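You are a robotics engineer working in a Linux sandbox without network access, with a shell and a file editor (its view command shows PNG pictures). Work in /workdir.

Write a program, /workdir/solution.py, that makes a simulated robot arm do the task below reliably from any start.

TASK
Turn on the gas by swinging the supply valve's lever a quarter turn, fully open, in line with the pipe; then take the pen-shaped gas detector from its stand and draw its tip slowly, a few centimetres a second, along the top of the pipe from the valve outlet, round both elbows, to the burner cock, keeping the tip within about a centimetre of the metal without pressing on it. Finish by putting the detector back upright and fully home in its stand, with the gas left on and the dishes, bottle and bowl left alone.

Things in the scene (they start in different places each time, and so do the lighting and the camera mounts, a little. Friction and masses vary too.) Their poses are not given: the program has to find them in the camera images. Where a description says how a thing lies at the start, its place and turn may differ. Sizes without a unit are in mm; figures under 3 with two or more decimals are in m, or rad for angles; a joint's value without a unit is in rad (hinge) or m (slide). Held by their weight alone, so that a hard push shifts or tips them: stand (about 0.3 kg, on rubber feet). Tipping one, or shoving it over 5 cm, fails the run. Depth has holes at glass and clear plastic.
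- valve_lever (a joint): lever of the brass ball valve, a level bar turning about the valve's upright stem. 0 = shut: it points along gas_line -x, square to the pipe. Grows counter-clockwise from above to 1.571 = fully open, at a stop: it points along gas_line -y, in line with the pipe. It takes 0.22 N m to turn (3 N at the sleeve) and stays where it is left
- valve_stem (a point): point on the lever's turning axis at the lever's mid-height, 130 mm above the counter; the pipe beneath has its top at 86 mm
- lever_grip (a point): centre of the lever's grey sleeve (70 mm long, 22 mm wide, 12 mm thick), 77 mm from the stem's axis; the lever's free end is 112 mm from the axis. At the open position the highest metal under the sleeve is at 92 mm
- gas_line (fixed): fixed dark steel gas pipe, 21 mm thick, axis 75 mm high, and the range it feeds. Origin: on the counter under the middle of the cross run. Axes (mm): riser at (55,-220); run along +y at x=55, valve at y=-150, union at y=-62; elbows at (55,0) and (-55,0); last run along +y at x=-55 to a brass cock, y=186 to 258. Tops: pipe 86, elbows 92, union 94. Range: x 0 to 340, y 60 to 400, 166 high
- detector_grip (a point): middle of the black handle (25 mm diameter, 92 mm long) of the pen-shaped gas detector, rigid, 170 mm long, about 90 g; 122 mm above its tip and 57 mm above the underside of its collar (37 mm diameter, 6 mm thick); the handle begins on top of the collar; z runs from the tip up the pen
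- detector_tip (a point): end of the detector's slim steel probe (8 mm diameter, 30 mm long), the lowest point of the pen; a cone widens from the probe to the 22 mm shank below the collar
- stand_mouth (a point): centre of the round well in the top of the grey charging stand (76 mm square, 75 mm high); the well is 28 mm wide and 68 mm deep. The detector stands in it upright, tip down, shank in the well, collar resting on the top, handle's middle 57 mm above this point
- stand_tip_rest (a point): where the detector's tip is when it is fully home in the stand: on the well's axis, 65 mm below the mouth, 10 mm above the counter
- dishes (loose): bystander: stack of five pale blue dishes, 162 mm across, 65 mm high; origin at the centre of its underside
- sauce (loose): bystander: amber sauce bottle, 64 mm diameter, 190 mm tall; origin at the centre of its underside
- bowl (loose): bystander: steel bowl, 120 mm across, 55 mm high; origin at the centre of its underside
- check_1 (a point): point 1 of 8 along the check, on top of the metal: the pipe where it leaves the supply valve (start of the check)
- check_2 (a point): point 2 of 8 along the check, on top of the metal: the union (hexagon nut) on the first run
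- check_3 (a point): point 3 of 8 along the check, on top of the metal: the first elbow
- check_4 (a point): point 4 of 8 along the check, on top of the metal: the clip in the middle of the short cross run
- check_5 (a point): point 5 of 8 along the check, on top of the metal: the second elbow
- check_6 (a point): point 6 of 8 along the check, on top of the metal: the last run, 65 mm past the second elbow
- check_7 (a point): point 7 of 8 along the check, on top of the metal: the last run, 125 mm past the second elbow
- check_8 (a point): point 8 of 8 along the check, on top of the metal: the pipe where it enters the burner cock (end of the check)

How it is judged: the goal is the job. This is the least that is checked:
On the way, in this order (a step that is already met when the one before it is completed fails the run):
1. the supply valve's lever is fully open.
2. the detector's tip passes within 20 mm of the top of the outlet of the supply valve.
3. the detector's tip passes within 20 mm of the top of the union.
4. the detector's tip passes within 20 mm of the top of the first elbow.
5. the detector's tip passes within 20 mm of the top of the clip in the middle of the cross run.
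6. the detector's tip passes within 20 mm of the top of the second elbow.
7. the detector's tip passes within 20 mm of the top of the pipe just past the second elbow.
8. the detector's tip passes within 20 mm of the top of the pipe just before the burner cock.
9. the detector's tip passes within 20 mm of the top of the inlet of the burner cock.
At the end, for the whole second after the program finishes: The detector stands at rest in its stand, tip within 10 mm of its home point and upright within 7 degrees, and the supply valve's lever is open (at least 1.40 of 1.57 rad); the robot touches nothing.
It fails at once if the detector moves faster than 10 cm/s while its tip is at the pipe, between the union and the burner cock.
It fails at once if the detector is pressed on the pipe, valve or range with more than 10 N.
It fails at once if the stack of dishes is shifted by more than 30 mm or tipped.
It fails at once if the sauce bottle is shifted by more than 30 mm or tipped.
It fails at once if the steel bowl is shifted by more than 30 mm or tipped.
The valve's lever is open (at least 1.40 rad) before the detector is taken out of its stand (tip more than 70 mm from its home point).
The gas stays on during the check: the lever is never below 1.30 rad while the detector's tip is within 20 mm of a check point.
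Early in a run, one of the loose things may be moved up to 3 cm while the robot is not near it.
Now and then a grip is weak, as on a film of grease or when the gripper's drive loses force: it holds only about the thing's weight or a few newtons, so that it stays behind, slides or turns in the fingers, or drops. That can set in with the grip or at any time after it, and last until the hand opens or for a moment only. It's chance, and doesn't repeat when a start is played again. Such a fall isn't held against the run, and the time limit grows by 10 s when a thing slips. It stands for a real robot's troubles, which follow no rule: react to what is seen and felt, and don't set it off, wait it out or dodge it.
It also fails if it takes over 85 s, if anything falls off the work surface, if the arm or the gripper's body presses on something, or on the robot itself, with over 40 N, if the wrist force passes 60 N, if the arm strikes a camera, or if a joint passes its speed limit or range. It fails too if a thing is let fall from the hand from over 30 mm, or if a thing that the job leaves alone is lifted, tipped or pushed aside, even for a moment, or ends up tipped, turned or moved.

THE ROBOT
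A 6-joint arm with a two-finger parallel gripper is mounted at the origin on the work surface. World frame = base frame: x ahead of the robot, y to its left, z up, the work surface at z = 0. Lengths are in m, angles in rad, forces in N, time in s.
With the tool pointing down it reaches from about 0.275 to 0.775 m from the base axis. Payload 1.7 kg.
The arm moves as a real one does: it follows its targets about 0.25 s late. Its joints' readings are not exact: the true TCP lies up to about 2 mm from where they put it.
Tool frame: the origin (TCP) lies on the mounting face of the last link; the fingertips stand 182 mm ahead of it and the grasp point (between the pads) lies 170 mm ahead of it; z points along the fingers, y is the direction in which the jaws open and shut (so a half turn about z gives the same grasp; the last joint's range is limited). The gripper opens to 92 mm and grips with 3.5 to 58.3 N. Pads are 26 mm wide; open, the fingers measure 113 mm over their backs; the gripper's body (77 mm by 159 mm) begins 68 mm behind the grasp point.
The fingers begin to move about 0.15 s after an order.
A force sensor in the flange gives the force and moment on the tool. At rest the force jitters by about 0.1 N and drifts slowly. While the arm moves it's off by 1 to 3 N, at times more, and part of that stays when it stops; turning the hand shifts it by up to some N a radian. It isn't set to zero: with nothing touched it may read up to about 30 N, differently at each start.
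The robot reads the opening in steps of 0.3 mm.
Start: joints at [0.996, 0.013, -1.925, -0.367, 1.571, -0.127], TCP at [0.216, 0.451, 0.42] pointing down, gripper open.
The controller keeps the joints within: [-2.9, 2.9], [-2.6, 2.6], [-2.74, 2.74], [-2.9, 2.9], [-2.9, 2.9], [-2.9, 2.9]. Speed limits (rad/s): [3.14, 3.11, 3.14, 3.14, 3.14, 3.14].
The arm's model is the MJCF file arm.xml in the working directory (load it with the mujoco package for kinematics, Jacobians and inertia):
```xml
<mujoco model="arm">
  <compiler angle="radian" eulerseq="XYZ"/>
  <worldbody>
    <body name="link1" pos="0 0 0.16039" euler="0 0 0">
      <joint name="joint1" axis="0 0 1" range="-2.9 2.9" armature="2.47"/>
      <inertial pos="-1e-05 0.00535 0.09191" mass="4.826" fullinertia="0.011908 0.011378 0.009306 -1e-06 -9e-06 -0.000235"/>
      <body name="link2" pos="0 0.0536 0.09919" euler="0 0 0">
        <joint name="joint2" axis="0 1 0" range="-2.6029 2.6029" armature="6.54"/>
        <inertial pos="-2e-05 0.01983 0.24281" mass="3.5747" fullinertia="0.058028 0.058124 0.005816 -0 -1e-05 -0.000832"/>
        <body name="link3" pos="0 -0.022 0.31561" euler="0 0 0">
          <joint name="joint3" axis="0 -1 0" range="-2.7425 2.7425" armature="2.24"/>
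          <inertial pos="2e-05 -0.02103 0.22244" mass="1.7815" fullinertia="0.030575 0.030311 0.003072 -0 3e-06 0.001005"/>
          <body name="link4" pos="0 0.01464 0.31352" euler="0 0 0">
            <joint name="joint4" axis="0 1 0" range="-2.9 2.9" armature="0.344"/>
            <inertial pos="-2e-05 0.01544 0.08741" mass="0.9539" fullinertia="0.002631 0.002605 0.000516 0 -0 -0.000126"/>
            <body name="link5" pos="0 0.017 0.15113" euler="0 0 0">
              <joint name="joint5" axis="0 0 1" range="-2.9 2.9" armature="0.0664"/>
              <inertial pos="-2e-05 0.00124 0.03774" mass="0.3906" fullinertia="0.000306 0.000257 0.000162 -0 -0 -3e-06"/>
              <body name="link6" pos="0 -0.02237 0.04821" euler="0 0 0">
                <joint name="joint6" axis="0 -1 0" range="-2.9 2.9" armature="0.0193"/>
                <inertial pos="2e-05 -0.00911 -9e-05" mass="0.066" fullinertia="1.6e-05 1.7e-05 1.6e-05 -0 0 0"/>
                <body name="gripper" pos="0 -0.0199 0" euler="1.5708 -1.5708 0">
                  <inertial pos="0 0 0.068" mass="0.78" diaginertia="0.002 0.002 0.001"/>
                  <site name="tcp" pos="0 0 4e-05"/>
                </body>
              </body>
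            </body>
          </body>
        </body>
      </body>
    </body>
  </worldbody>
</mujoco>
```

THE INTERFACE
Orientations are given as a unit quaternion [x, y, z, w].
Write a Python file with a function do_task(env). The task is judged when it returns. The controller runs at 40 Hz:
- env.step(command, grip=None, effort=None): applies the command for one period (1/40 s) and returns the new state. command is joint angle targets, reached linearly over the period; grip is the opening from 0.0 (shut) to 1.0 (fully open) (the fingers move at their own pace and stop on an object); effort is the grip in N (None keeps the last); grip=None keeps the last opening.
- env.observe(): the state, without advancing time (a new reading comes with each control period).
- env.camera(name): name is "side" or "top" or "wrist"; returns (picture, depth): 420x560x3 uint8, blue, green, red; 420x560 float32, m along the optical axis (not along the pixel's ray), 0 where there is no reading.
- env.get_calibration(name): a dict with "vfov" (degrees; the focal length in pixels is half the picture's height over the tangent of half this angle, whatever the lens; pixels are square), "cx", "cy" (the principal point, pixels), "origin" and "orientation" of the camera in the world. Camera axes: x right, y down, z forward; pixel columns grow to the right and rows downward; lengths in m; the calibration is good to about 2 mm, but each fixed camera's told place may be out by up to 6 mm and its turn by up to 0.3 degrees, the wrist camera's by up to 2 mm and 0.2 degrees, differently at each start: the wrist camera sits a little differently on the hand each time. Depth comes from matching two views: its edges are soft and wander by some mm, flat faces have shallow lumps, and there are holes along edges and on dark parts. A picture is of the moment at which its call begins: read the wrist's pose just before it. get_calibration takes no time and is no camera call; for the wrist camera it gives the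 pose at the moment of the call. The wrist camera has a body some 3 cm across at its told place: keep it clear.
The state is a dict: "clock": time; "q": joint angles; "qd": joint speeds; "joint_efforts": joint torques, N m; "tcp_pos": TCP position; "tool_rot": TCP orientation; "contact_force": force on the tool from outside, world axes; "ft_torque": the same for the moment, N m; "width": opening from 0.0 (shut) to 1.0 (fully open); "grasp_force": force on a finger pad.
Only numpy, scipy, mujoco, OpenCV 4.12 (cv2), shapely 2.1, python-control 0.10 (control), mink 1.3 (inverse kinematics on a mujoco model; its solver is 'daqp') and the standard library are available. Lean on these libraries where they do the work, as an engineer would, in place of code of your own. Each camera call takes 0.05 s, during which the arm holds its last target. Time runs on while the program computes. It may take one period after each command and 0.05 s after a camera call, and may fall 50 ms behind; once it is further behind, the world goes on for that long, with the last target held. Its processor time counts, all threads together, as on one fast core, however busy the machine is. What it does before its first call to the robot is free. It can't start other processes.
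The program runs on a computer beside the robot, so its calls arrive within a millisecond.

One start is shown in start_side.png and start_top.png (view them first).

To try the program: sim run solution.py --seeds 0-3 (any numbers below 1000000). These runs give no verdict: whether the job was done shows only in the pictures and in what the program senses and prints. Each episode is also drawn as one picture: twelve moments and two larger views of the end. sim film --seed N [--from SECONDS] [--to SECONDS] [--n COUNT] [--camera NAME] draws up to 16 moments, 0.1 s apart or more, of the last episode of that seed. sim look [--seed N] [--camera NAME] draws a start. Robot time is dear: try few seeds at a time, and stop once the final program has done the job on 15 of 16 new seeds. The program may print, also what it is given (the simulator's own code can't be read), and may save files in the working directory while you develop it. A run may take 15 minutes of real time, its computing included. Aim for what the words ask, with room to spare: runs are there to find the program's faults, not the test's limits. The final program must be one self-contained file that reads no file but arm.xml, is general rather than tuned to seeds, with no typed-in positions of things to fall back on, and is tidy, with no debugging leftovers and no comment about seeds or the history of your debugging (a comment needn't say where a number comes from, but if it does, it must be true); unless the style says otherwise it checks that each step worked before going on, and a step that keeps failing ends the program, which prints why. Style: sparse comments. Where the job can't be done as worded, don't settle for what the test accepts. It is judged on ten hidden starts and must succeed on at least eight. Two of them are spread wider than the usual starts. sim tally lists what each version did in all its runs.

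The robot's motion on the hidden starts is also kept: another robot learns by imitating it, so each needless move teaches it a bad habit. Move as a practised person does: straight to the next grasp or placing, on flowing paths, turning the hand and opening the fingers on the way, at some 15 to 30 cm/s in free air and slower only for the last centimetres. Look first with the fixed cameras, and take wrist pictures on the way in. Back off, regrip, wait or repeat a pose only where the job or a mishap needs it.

View /workdir/start_side.png

View /workdir/start_top.png

```bash
cd /workdir; ls -la; sim --help; sim run --help; sim look --help; sim film --help; nproc
```

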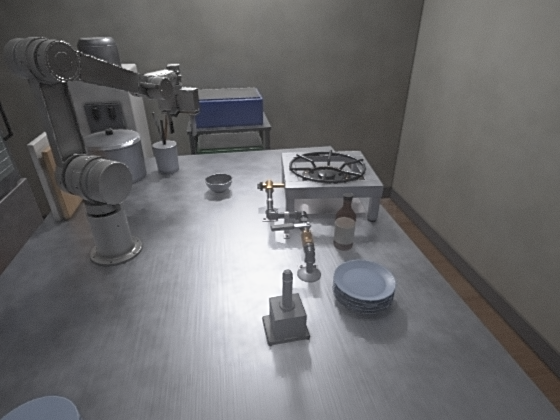

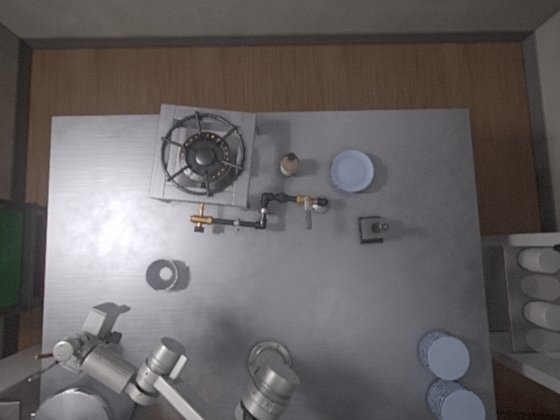

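```text
total 612
drwxr-xr-x  3 agent agent   4096 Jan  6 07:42 .
drwxr-xr-x 23 root  root    4096 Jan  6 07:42 ..
-rw-r--r--  1 agent agent   2078 Jan  1  1970 arm.xml
drwxr-xr-x  2 agent agent   4096 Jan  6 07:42 pics
-rw-r--r--  1 agent agent 299144 Jan  1  1970 start_side.png
-rw-r--r--  1 agent agent 306112 Jan  1  1970 start_top.png
usage: sim [-h] {run,look,film,tally} ...

positional arguments:
  {run,look,film,tally}

options:
  -h, --help            show this help message and exit
usage: sim run [-h] [--seeds SEEDS] [--film] program

positional arguments:
  program

options:
  -h, --help     show this help message and exit
  --seeds SEEDS
  --film
usage: sim look [-h] [--seed SEED] [--camera CAMERA]

options:
  -h, --help       show this help message and exit
  --seed SEED
  --camera CAMERA
usage: sim film [-h] [--seed SEED] [--from START] [--to STOP] [--n N]
                [--camera CAMERA]

options:
  -h, --help       show this help message and exit
  --seed SEED
  --from START
  --to STOP
  --n N
  --camera CAMERA
4
```

```bash
cd /workdir; mkdir -p dev; cat > dev/grab.py <<'E'
import numpy as np, pickle, time
def do_task(env):
    d={}
    s=env.observe()
    for n in ("top","side","wrist"):
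        c=env.get_calibration(n)
        d[n]=(*env.camera(n),c)
    d['s']=s
    d['top2']=env.camera('top')
    print(s, d['top'][2], d['side'][2], d['wrist'][2])
    pickle.dump(d,open('dev/g_%d.pkl'%(time.time()*1000),'wb'))
E
sim run dev/grab.py --seeds 0-7; ls dev pics; sim tally
```

```text
seed 0: ran (1.5 s)
  peaks (forces smoothed over 0.04 s; joint_speed as a share of its limit): {'wrist_N': 0.01, 'joint_speed': 0.0}
  printed:
    {'clock': 0.0, 'q': array([ 0.99619744,  0.01329349, -1.92601115, -0.36720111,  1.57080087,
           -0.12680754]), 'qd': array([ 3.19328678e-04, -1.86124695e-04, -3.29166765e-04, -7.81805802e-04,
           -8.18461372e-04, -1.85858431e-05]), 'joint_efforts': array([ 1.49841967e-03, -1.72979057e+01,  1.31017282e+01, -3.17384184e+00,
           -3.87101259e-03,  1.67881964e-03]), 'tcp_pos': array([0.21646453, 0.45067819, 0.41965405]), 'tool_rot': array([ 8.46455873e-01,  5.32458475e-01, -5.93772476e-04,  2.73195594e-04]), 'contact_force': array([  8.60451593,  16.7320749 , -28.03861239]), 'ft_torque': array([ 0.39379533, -0.49751697, -0.174958  ]), 'grasp_force': 0.0, 'width': 1.000380683054166} {'vfov': 66.44743528005783, 'cx': 279.5146324683611, 'cy': 212.68065017480043, 'origin': array([ 0.45144933, -0.0463544 ,  1.23849529]), 'orientation': array([-0.70387441,  0.70900273, -0.03145639,  0.02977298])} {'vfov': 61.498191039751056, 'cx': 276.76739175697287, 'cy': 212.3428032900543, 'origin': array([ 0.35985544, -1.01773002,  0.67011763]), 'orientation': array([ 0.86185979, -0.08066893,  0.0512485 , -0.49806006])} {'vfov': 68.6142466771399, 'cx': 273.0098928747585, 'cy': 205.9892008776645, 'origin': array([0.24284653, 0.52328438, 0.39936285]), 'orientation': array([ 0.96553986, -0.21985612, -0.03070142,  0.13584362])}
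seed 1: ran (1.5 s)
  peaks (forces smoothed over 0.04 s; joint_speed as a share of its limit): {'wrist_N': 0.01, 'joint_speed': 0.0}
  printed:
    {'clock': 0.0, 'q': array([ 0.99620083,  0.01329659, -1.92601588, -0.36720448,  1.57080182,
           -0.12679858]), 'qd': array([-0.00012238,  0.00012525, -0.00023496, -0.00054255,  0.00041068,
            0.00053875]), 'joint_efforts': array([ 2.39367686e-03, -1.73033193e+01,  1.31037714e+01, -3.17322874e+00,
            6.91018770e-04,  3.87195489e-03]), 'tcp_pos': array([0.21646291, 0.45067887, 0.41965086]), 'tool_rot': array([ 8.46457357e-01,  5.32456114e-01, -5.95995440e-04,  2.73704216e-04]), 'contact_force': array([  2.54533431, -15.81271668,  -7.22639963]), 'ft_torque': array([-0.1604717 ,  0.07411664, -0.20342132]), 'grasp_force': 0.0, 'width': 1.000380683054166} {'vfov': 66.44743528005783, 'cx': 279.5146324683611, 'cy': 212.68065017480043, 'origin': array([ 0.4339433 , -0.03578185,  1.25955469]), 'orientation': array([-0.69910331,  0.71339898, -0.03342484,  0.03462984])} {'vfov': 61.498191039751056, 'cx': 276.76739175697287, 'cy': 212.3428032900543, 'origin': array([ 0.35942213, -1.00340111,  0.68453598]), 'orientation': array([ 0.86371555, -0.09647007,  0.04119267, -0.49294233])} {'vfov': 68.6142466771399, 'cx': 273.0098928747585, 'cy': 205.9892008776645, 'origin': array([0.24284614, 0.52328467, 0.39936448]), 'orientation': array([ 0.96553986, -0.21985612, -0.03070142,  0.13584362])}
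seed 2: ran (1.5 s)
  peaks (forces smoothed over 0.04 s; joint_speed as a share of its limit): {'wrist_N': 0.01, 'joint_speed': 0.0}
  printed:
    {'clock': 0.0, 'q': array([ 0.99620539,  0.01329671, -1.9260137 , -0.36720142,  1.57079813,
           -0.12679586]), 'qd': array([-0.00020204, -0.00027355,  0.00071669, -0.0002855 ,  0.00010118,
           -0.00048826]), 'joint_efforts': array([ 1.51325054e-03, -1.73069584e+01,  1.31015668e+01, -3.17392414e+00,
           -3.49640862e-03, -2.94636314e-03]), 'tcp_pos': array([0.21646111, 0.45067997, 0.41965126]), 'tool_rot': array([ 8.46456865e-01,  5.32456895e-01, -5.95668514e-04,  2.75588615e-04]), 'contact_force': array([ -0.64160124,  -6.1394668 , -24.02513178]), 'ft_torque': array([ 0.2379247 ,  0.31224912, -0.08464013]), 'grasp_force': 0.0, 'width': 1.000380683054166} {'vfov': 66.44743528005783, 'cx': 279.5146324683611, 'cy': 212.68065017480043, 'origin': array([ 0.4453727 , -0.01882655,  1.26486409]), 'orientation': array([ 0.71185546, -0.70071807,  0.04132655, -0.02341164])} {'vfov': 61.498191039751056, 'cx': 276.76739175697287, 'cy': 212.3428032900543, 'origin': array([ 0.35569558, -0.99946986,  0.70629263]), 'orientation': array([ 0.87018264, -0.08720501,  0.05523784, -0.48179482])} {'vfov': 68.6142466771399, 'cx': 273.0098928747585, 'cy': 205.9892008776645, 'origin': array([0.2428452 , 0.52328269, 0.39936668]), 'orientation': array([ 0.96553986, -0.21985612, -0.03070142,  0.13584362])}
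seed 3: ran (1.5 s)
  peaks (forces smoothed over 0.04 s; joint_speed as a share of its limit): {'wrist_N': 0.01, 'joint_speed': 0.0}
  printed:
    {'clock': 0.0, 'q': array([ 0.9962021 ,  0.0132961 , -1.92601709, -0.36720181,  1.57080639,
           -0.12680036]), 'qd': array([-0.00030723,  0.0003318 ,  0.0003804 , -0.00015835, -0.00041205,
           -0.00033826]), 'joint_efforts': array([-1.94207788e-03, -1.73130725e+01,  1.31006367e+01, -3.16929249e+00,
           -1.54826371e-03, -5.64576329e-04]), 'tcp_pos': array([0.21646197, 0.45067893, 0.41964998]), 'tool_rot': array([ 8.46456542e-01,  5.32457408e-01, -5.98491615e-04,  2.72347419e-04]), 'contact_force': array([ 7.85553682, -0.10752964,  0.58527377]), 'ft_torque': array([-0.00563704, -0.10203935, -0.04600211]), 'grasp_force': 0.0, 'width': 1.000380683054166} {'vfov': 66.44743528005783, 'cx': 279.5146324683611, 'cy': 212.68065017480043, 'origin': array([ 0.45840242, -0.0356248 ,  1.26577443]), 'orientation': array([ 0.71489066, -0.69854387,  0.0184208 , -0.02506926])} {'vfov': 61.498191039751056, 'cx': 276.76739175697287, 'cy': 212.3428032900543, 'origin': array([ 0.33940187, -0.99387567,  0.67081318]), 'orientation': array([ 0.86268884, -0.08511598,  0.05476598, -0.4955037 ])} {'vfov': 68.6142466771399, 'cx': 273.0098928747585, 'cy': 205.9892008776645, 'origin': array([0.24284617, 0.52328386, 0.39936383]), 'orientation': array([ 0.96553986, -0.21985612, -0.03070142,  0.13584362])}
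seed 4: ran (1.5 s)
  peaks (forces smoothed over 0.04 s; joint_speed as a share of its limit): {'wrist_N': 0.01, 'joint_speed': 0.0}
  printed:
    {'clock': 0.0, 'q': array([ 0.99620163,  0.01329674, -1.92601466, -0.36719909,  1.57080253,
           -0.12680059]), 'qd': array([-6.98946164e-05,  1.63907418e-04,  1.28810545e-04, -8.01081508e-04,
           -5.80674801e-04,  1.33355318e-04]), 'joint_efforts': array([ 7.93273655e-04, -1.73101616e+01,  1.31006183e+01, -3.17228697e+00,
           -7.18848325e-03, -2.23169098e-03]), 'tcp_pos': array([0.21646252, 0.45067905, 0.41965032]), 'tool_rot': array([ 8.46456606e-01,  5.32457305e-01, -5.98099863e-04,  2.74291008e-04]), 'contact_force': array([-19.46453633,  -1.55889008,  -5.92744029]), 'ft_torque': array([ 0.0213569 ,  0.60231247, -0.21192735]), 'grasp_force': 0.0, 'width': 1.000380683054166} {'vfov': 66.44743528005783, 'cx': 279.5146324683611, 'cy': 212.68065017480043, 'origin': array([ 0.43499937, -0.04888476,  1.26294355]), 'orientation': array([ 0.71018227, -0.70221221,  0.02977721, -0.04065061])} {'vfov': 61.498191039751056, 'cx': 276.76739175697287, 'cy': 212.3428032900543, 'origin': array([ 0.37505533, -1.03054423,  0.69907878]), 'orientation': array([ 0.86684552, -0.0651827 ,  0.03754067, -0.49286992])} {'vfov': 68.6142466771399, 'cx': 273.0098928747585, 'cy': 205.9892008776645, 'origin': array([0.24284628, 0.52328546, 0.39936452]), 'orientation': array([ 0.96553986, -0.21985612, -0.03070142,  0.13584362])}
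seed 5: ran (1.5 s)
  peaks (forces smoothed over 0.04 s; joint_speed as a share of its limit): {'wrist_N': 0.01, 'joint_speed': 0.0}
  printed:
    {'clock': 0.0, 'q': array([ 0.99620236,  0.01329314, -1.92601554, -0.36720698,  1.57080318,
           -0.12680485]), 'qd': array([ 1.73483474e-04,  6.86774452e-04, -9.13678053e-07, -1.08607034e-03,
           -8.89968483e-05, -2.86288909e-05]), 'joint_efforts': array([ 1.20163132e-03, -1.73177281e+01,  1.30964832e+01, -3.17038416e+00,
           -8.29652304e-03,  1.94948389e-03]), 'tcp_pos': array([0.21646196, 0.4506789 , 0.41965324]), 'tool_rot': array([ 8.46455280e-01,  5.32459419e-01, -5.93427611e-04,  2.71765236e-04]), 'contact_force': array([  3.90962788, -19.70965822,  -3.82463208]), 'ft_torque': array([-1.19640272, -0.39742425,  0.81446318]), 'grasp_force': 0.0, 'width': 1.000380683054166} {'vfov': 66.44743528005783, 'cx': 279.5146324683611, 'cy': 212.68065017480043, 'origin': array([ 0.44389659, -0.02393875,  1.25061641]), 'orientation': array([-0.70099692,  0.71193239, -0.03531846,  0.02254318])} {'vfov': 61.498191039751056, 'cx': 276.76739175697287, 'cy': 212.3428032900543, 'origin': array([ 0.34244726, -1.0067121 ,  0.68998105]), 'orientation': array([ 0.85944059, -0.09825241,  0.04423244, -0.49975177])} {'vfov': 68.6142466771399, 'cx': 273.0098928747585, 'cy': 205.9892008776645, 'origin': array([0.24284544, 0.52328243, 0.3993656 ]), 'orientation': array([ 0.96553986, -0.21985612, -0.03070142,  0.13584362])}
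seed 6: ran (1.5 s)
  peaks (forces smoothed over 0.04 s; joint_speed as a share of its limit): {'wrist_N': 0.01, 'joint_speed': 0.0}
  printed:
    {'clock': 0.0, 'q': array([ 0.99619713,  0.01329258, -1.92601566, -0.36720326,  1.57079701,
           -0.12679644]), 'qd': array([-0.00034539,  0.00056336,  0.00035755, -0.00085152, -0.00049049,
            0.00018101]), 'joint_efforts': array([-4.90477373e-04, -1.73105974e+01,  1.31012937e+01, -3.16841815e+00,
            4.54616782e-04,  1.87351187e-03]), 'tcp_pos': array([0.21646439, 0.45067741, 0.41965271]), 'tool_rot': array([ 8.46458909e-01,  5.32453648e-01, -5.93616770e-04,  2.75253912e-04]), 'contact_force': array([-8.81430281, 22.2045786 ,  2.48782823]), 'ft_torque': array([0.57618166, 0.21149628, 0.08162383]), 'grasp_force': 0.0, 'width': 1.000380683054166} {'vfov': 66.44743528005783, 'cx': 279.5146324683611, 'cy': 212.68065017480043, 'origin': array([ 0.47106321, -0.04993656,  1.2530253 ]), 'orientation': array([ 0.71118202, -0.70212699,  0.02562351, -0.02410955])} {'vfov': 61.498191039751056, 'cx': 276.76739175697287, 'cy': 212.3428032900543, 'origin': array([ 0.36000745, -1.01716794,  0.68337913]), 'orientation': array([ 0.86194779, -0.06424169,  0.0534233 , -0.50006495])} {'vfov': 68.6142466771399, 'cx': 273.0098928747585, 'cy': 205.9892008776645, 'origin': array([0.24284621, 0.52328457, 0.39936418]), 'orientation': array([ 0.96553986, -0.21985612, -0.03070142,  0.13584362])}
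seed 7: ran (1.5 s)
  peaks (forces smoothed over 0.04 s; joint_speed as a share of its limit): {'wrist_N': 0.01, 'joint_speed': 0.0}
  printed:
    {'clock': 0.0, 'q': array([ 0.99619837,  0.01329685, -1.92601638, -0.36720828,  1.57080256,
           -0.12680376]), 'qd': array([-2.54795368e-04,  3.67803835e-05,  3.44244006e-04, -4.58438971e-04,
            2.43785654e-04, -3.87808200e-04]), 'joint_efforts': array([ 6.86075365e-04, -1.73059428e+01,  1.30979475e+01, -3.16448100e+00,
           -6.65974866e-03, -5.71385192e-03]), 'tcp_pos': array([0.21646406, 0.45067846, 0.41965124]), 'tool_rot': array([ 8.46456632e-01,  5.32457268e-01, -5.94773657e-04,  2.72729194e-04]), 'contact_force': array([  4.65446151, -15.60615829,   1.75119087]), 'ft_torque': array([-0.3264627 , -0.10404224, -0.01323129]), 'grasp_force': 0.0, 'width': 1.000380683054166} {'vfov': 66.44743528005783, 'cx': 279.5146324683611, 'cy': 212.68065017480043, 'origin': array([ 0.43073959, -0.04520893,  1.24357094]), 'orientation': array([ 0.71642493, -0.69585579,  0.02966968, -0.0404939 ])} {'vfov': 61.498191039751056, 'cx': 276.76739175697287, 'cy': 212.3428032900543, 'origin': array([ 0.34141457, -1.02198941,  0.69055332]), 'orientation': array([ 0.86435122, -0.09382436,  0.03880229, -0.49253258])} {'vfov': 68.6142466771399, 'cx': 273.0098928747585, 'cy': 205.9892008776645, 'origin': array([0.24284614, 0.52328597, 0.39936541]), 'orientation': array([ 0.96553986, -0.21985612, -0.03070142,  0.13584362])}
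8 run
dev:
g_1799221513172.pkl
g_1799221513204.pkl
g_1799221513207.pkl
g_1799221513227.pkl
g_1799221516672.pkl
g_1799221516683.pkl
g_1799221516710.pkl
g_1799221516731.pkl
grab.py

pics:
version 1, dev/grab.py: 8 runs, on seeds 0-7; peak wrist force 0 N, highest fall 0 mm, largest shift of a thing to be left alone 0 mm
The program as it stands hasn't run.
```

```bash
cd /workdir; cat > dev/v.py <<'E'
import numpy as np, pickle, glob, cv2
from scipy.spatial.transform import Rotation as R
def cloud(dep,c):
    f=210/np.tan(np.radians(c['vfov'])/2)
    v,u=np.mgrid[:420,:560]
    p=np.stack([(u-c['cx'])/f*dep,(v-c['cy'])/f*dep,dep],-1)
    return p@R.from_quat(c['orientation']).as_matrix().T+c['origin']
def hcol(z,dep,lo=-0.02,hi=0.2):
    h=cv2.applyColorMap(np.clip((z-lo)/(hi-lo)*255,0,255).astype(np.uint8),cv2.COLORMAP_TURBO); h[dep==0]=0; return h
if __name__=='__main__':
    fs=sorted(glob.glob('dev/g_*.pkl'))
    D=[pickle.load(open(f,'rb')) for f in fs]
    t=[cv2.resize(d['top'][0][80:330,110:450],None,fx=1.5,fy=1.5) for d in D]
    cv2.imwrite('dev/a.png',np.vstack([np.hstack(t[:3]),np.hstack(t[3:6]),np.hstack(t[6:]+t[:1])]))
    t=[cv2.resize(hcol(cloud(*d['top'][1:])[...,2],d['top'][1])[80:330,110:450],None,fx=1.5,fy=1.5,interpolation=0) for d in D]
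    cv2.imwrite('dev/b.png',np.vstack([np.hstack(t[:3]),np.hstack(t[3:6]),np.hstack(t[6:]+t[:1])]))
    d=D[0]
    cv2.imwrite('dev/c.png',np.vstack([np.hstack([d[n][0] for n in('top','side','wrist')]),np.hstack([hcol(cloud(*d[n][1:])[...,2],d[n][1]) for n in('top','side','wrist')])]))
E
python dev/v.py
```

View /workdir/dev/a.png

View /workdir/dev/b.png

View /workdir/dev/c.png

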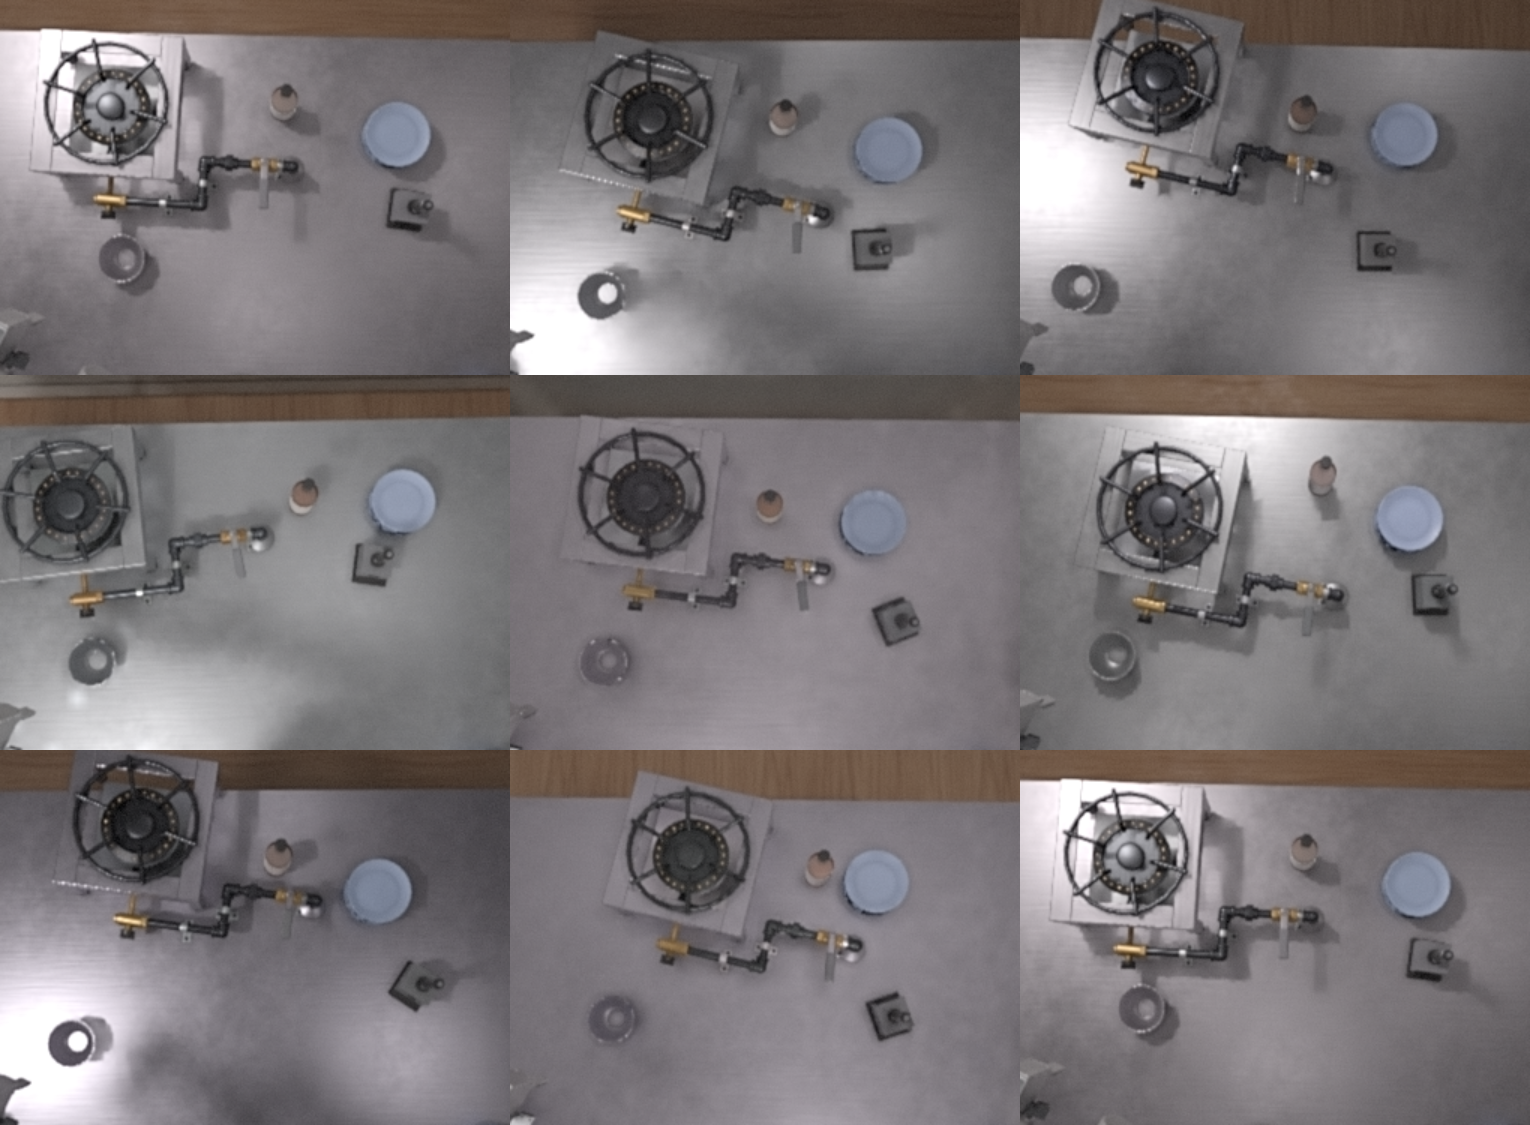

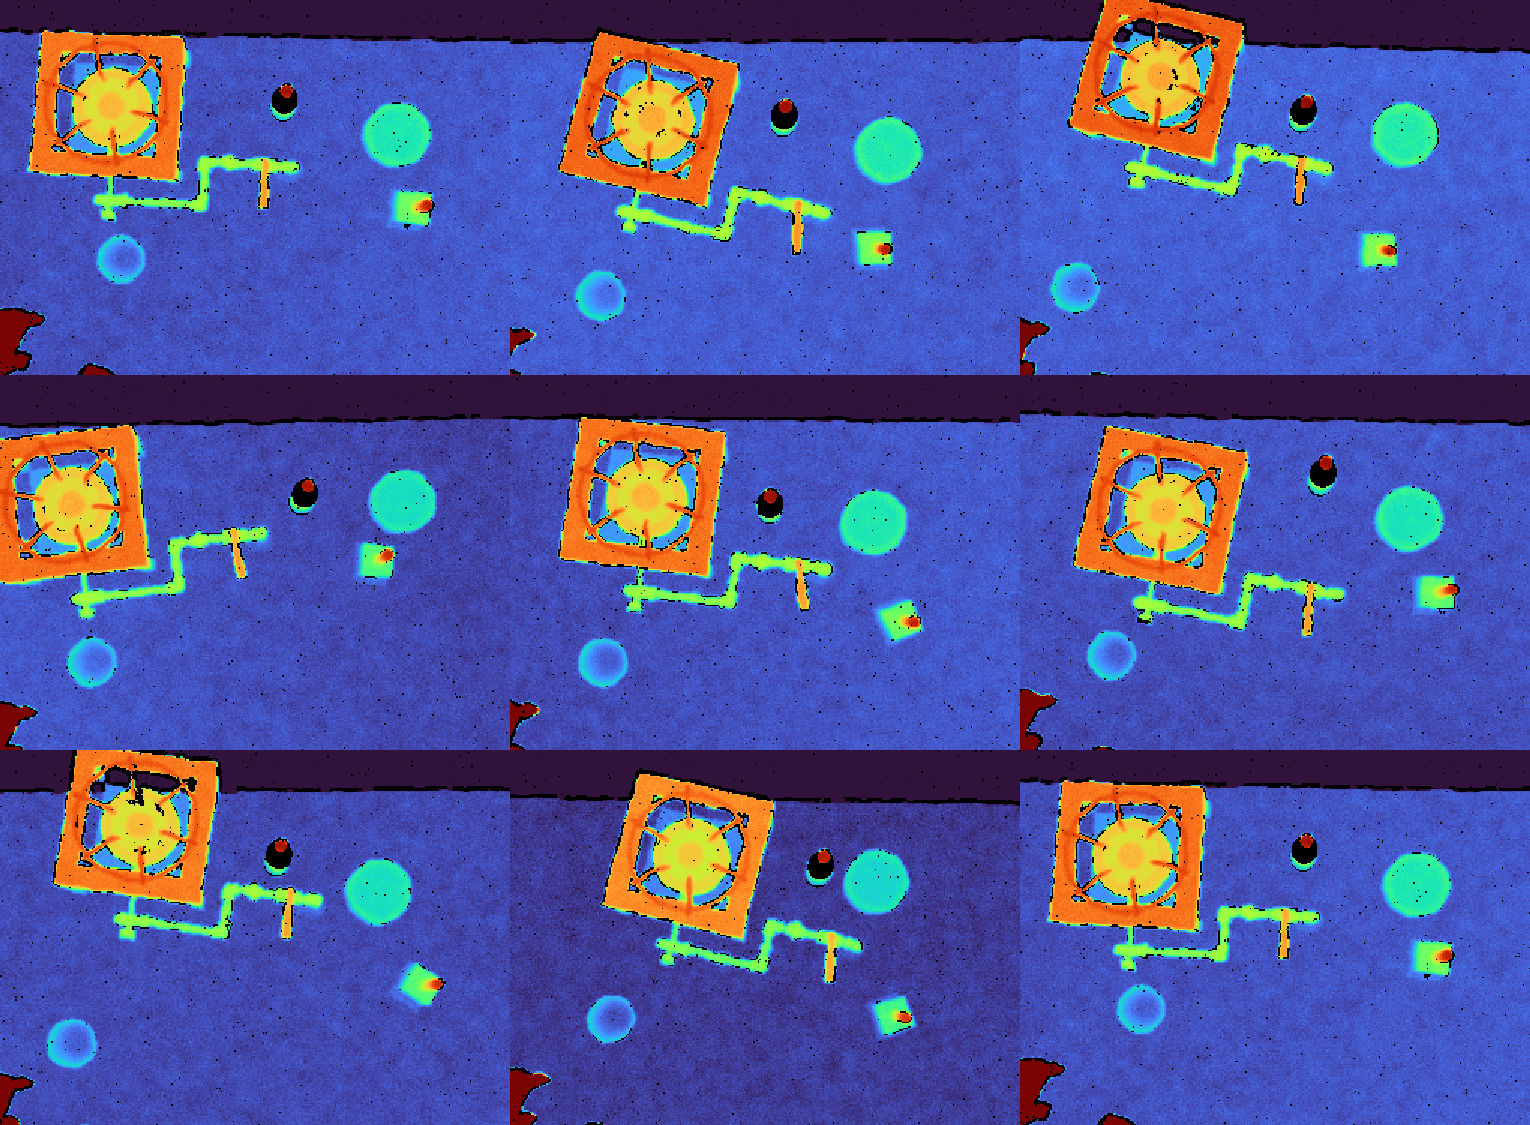

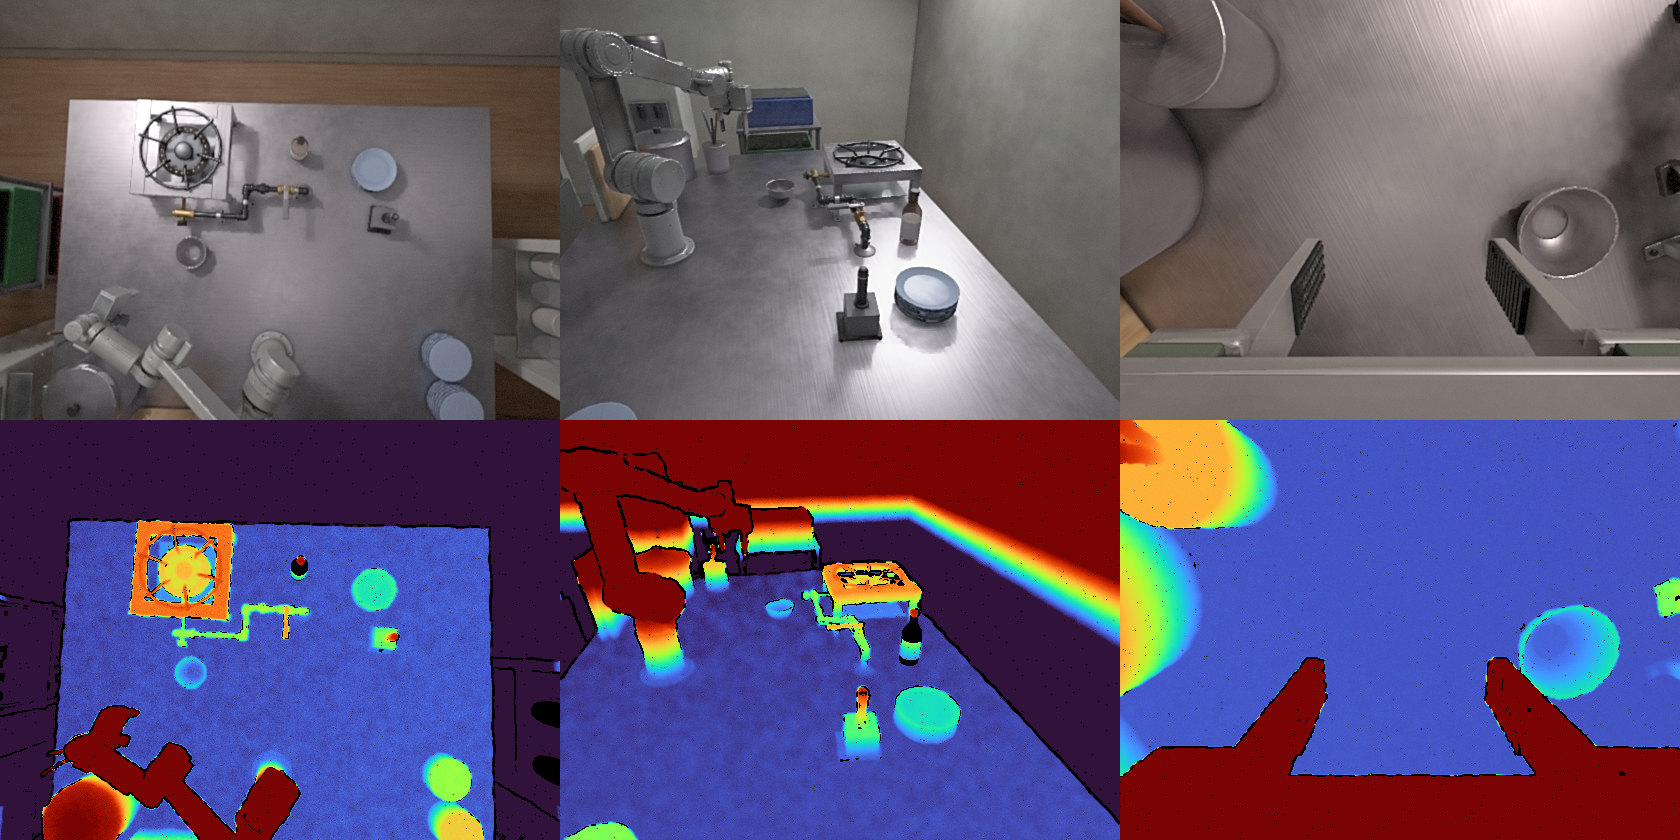

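```bash
cd /workdir; cat > dev/t1.py <<'E'
import sys; sys.path.insert(0,'dev')
from v import *
D=[pickle.load(open(f,'rb')) for f in sorted(glob.glob('dev/g_*.pkl'))]
rows=[]
for d in D:
    s=d['s'];c=d['wrist'][2];Rt=R.from_quat(s['tool_rot'])
    print(Rt.inv().apply(c['origin']-s['tcp_pos']).round(4),(Rt.inv()*R.from_quat(c['orientation'])).as_matrix()[:,2].round(3))
    ims=[]
    for n in('top','side','wrist'):
        P=cloud(*d[n][1:]);m=(d[n][1]>0)&(abs(P[...,2])<0.025)
        p=P[m]
        for _ in range(4):
            A=np.c_[p[:,0]-.5,p[:,1],np.ones(len(p))];k=np.linalg.lstsq(A,p[:,2],rcond=None)[0];r=p[:,2]-A@k;p=p[abs(r)<2.5*r.std()]
        print('  ',n,k.round(4),r.std().round(4))
        ims.append(hcol(P[...,2]-(P[...,0]-.5)*k[0]-P[...,1]*k[1]-k[2],d[n][1],-.006,.006))
    rows.append(np.hstack(ims))
cv2.imwrite('dev/a.png',np.vstack(rows[:2]))
E
python dev/t1.py
```

View /workdir/dev/a.png

```text
[ 0.0769 -0.0076  0.0202] [-0.275  0.001  0.962]
   top [-0.0004 -0.0033 -0.0001] 0.0026
   side [ 0.0008 -0.0051 -0.0064] 0.0016
   wrist [-0.0033 -0.0012  0.0004] 0.0008
[ 0.0769 -0.0077  0.0202] [-0.275  0.001  0.962]
   top [-0.0006  0.0015  0.003 ] 0.0026
   side [-0.0045  0.0028 -0.0032] 0.0016
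   wrist [-0.0043 -0.0004 -0.0013] 0.0008
[ 0.0769 -0.0076  0.0202] [-0.275  0.001  0.962]
   top [0.0029 0.0005 0.0043] 0.0026
   side [0.0045 0.0013 0.0005] 0.0016
   wrist [-0.     -0.0015 -0.0003] 0.0008
[ 0.0769 -0.0077  0.0202] [-0.275  0.001  0.962]
   top [-0.0018  0.0051 -0.0016] 0.0027
   side [-0.0021 -0.0005 -0.0042] 0.0016
   wrist [-0.0026 -0.0014  0.0007] 0.0008
[ 0.0769 -0.0077  0.0202] [-0.275  0.001  0.962]
   top [ 0.0008 -0.0044 -0.0006] 0.0027
   side [ 0.0036 -0.001   0.0011] 0.0016
   wrist [-0.003  -0.0015  0.0009] 0.0008
[ 0.0769 -0.0077  0.0202] [-0.275  0.001  0.962]
   top [ 0.0035 -0.0007 -0.0007] 0.0026
   side [-0.      0.0001 -0.0007] 0.0016
   wrist [-0.0018 -0.0031  0.0003] 0.0008
[ 0.0769 -0.0076  0.0202] [-0.275  0.001  0.962]
   top [-0.0004  0.0006 -0.0028] 0.0026
   side [0.0011 0.0024 0.0044] 0.0016
   wrist [-0.0012 -0.0009 -0.0025] 0.0008
[ 0.0769 -0.0077  0.0202] [-0.275  0.001  0.962]
   top [-0.002  -0.0002 -0.0076] 0.0027
   side [-0.0024  0.0026  0.0009] 0.0016
   wrist [-0.0026 -0.0016 -0.0019] 0.0008
```

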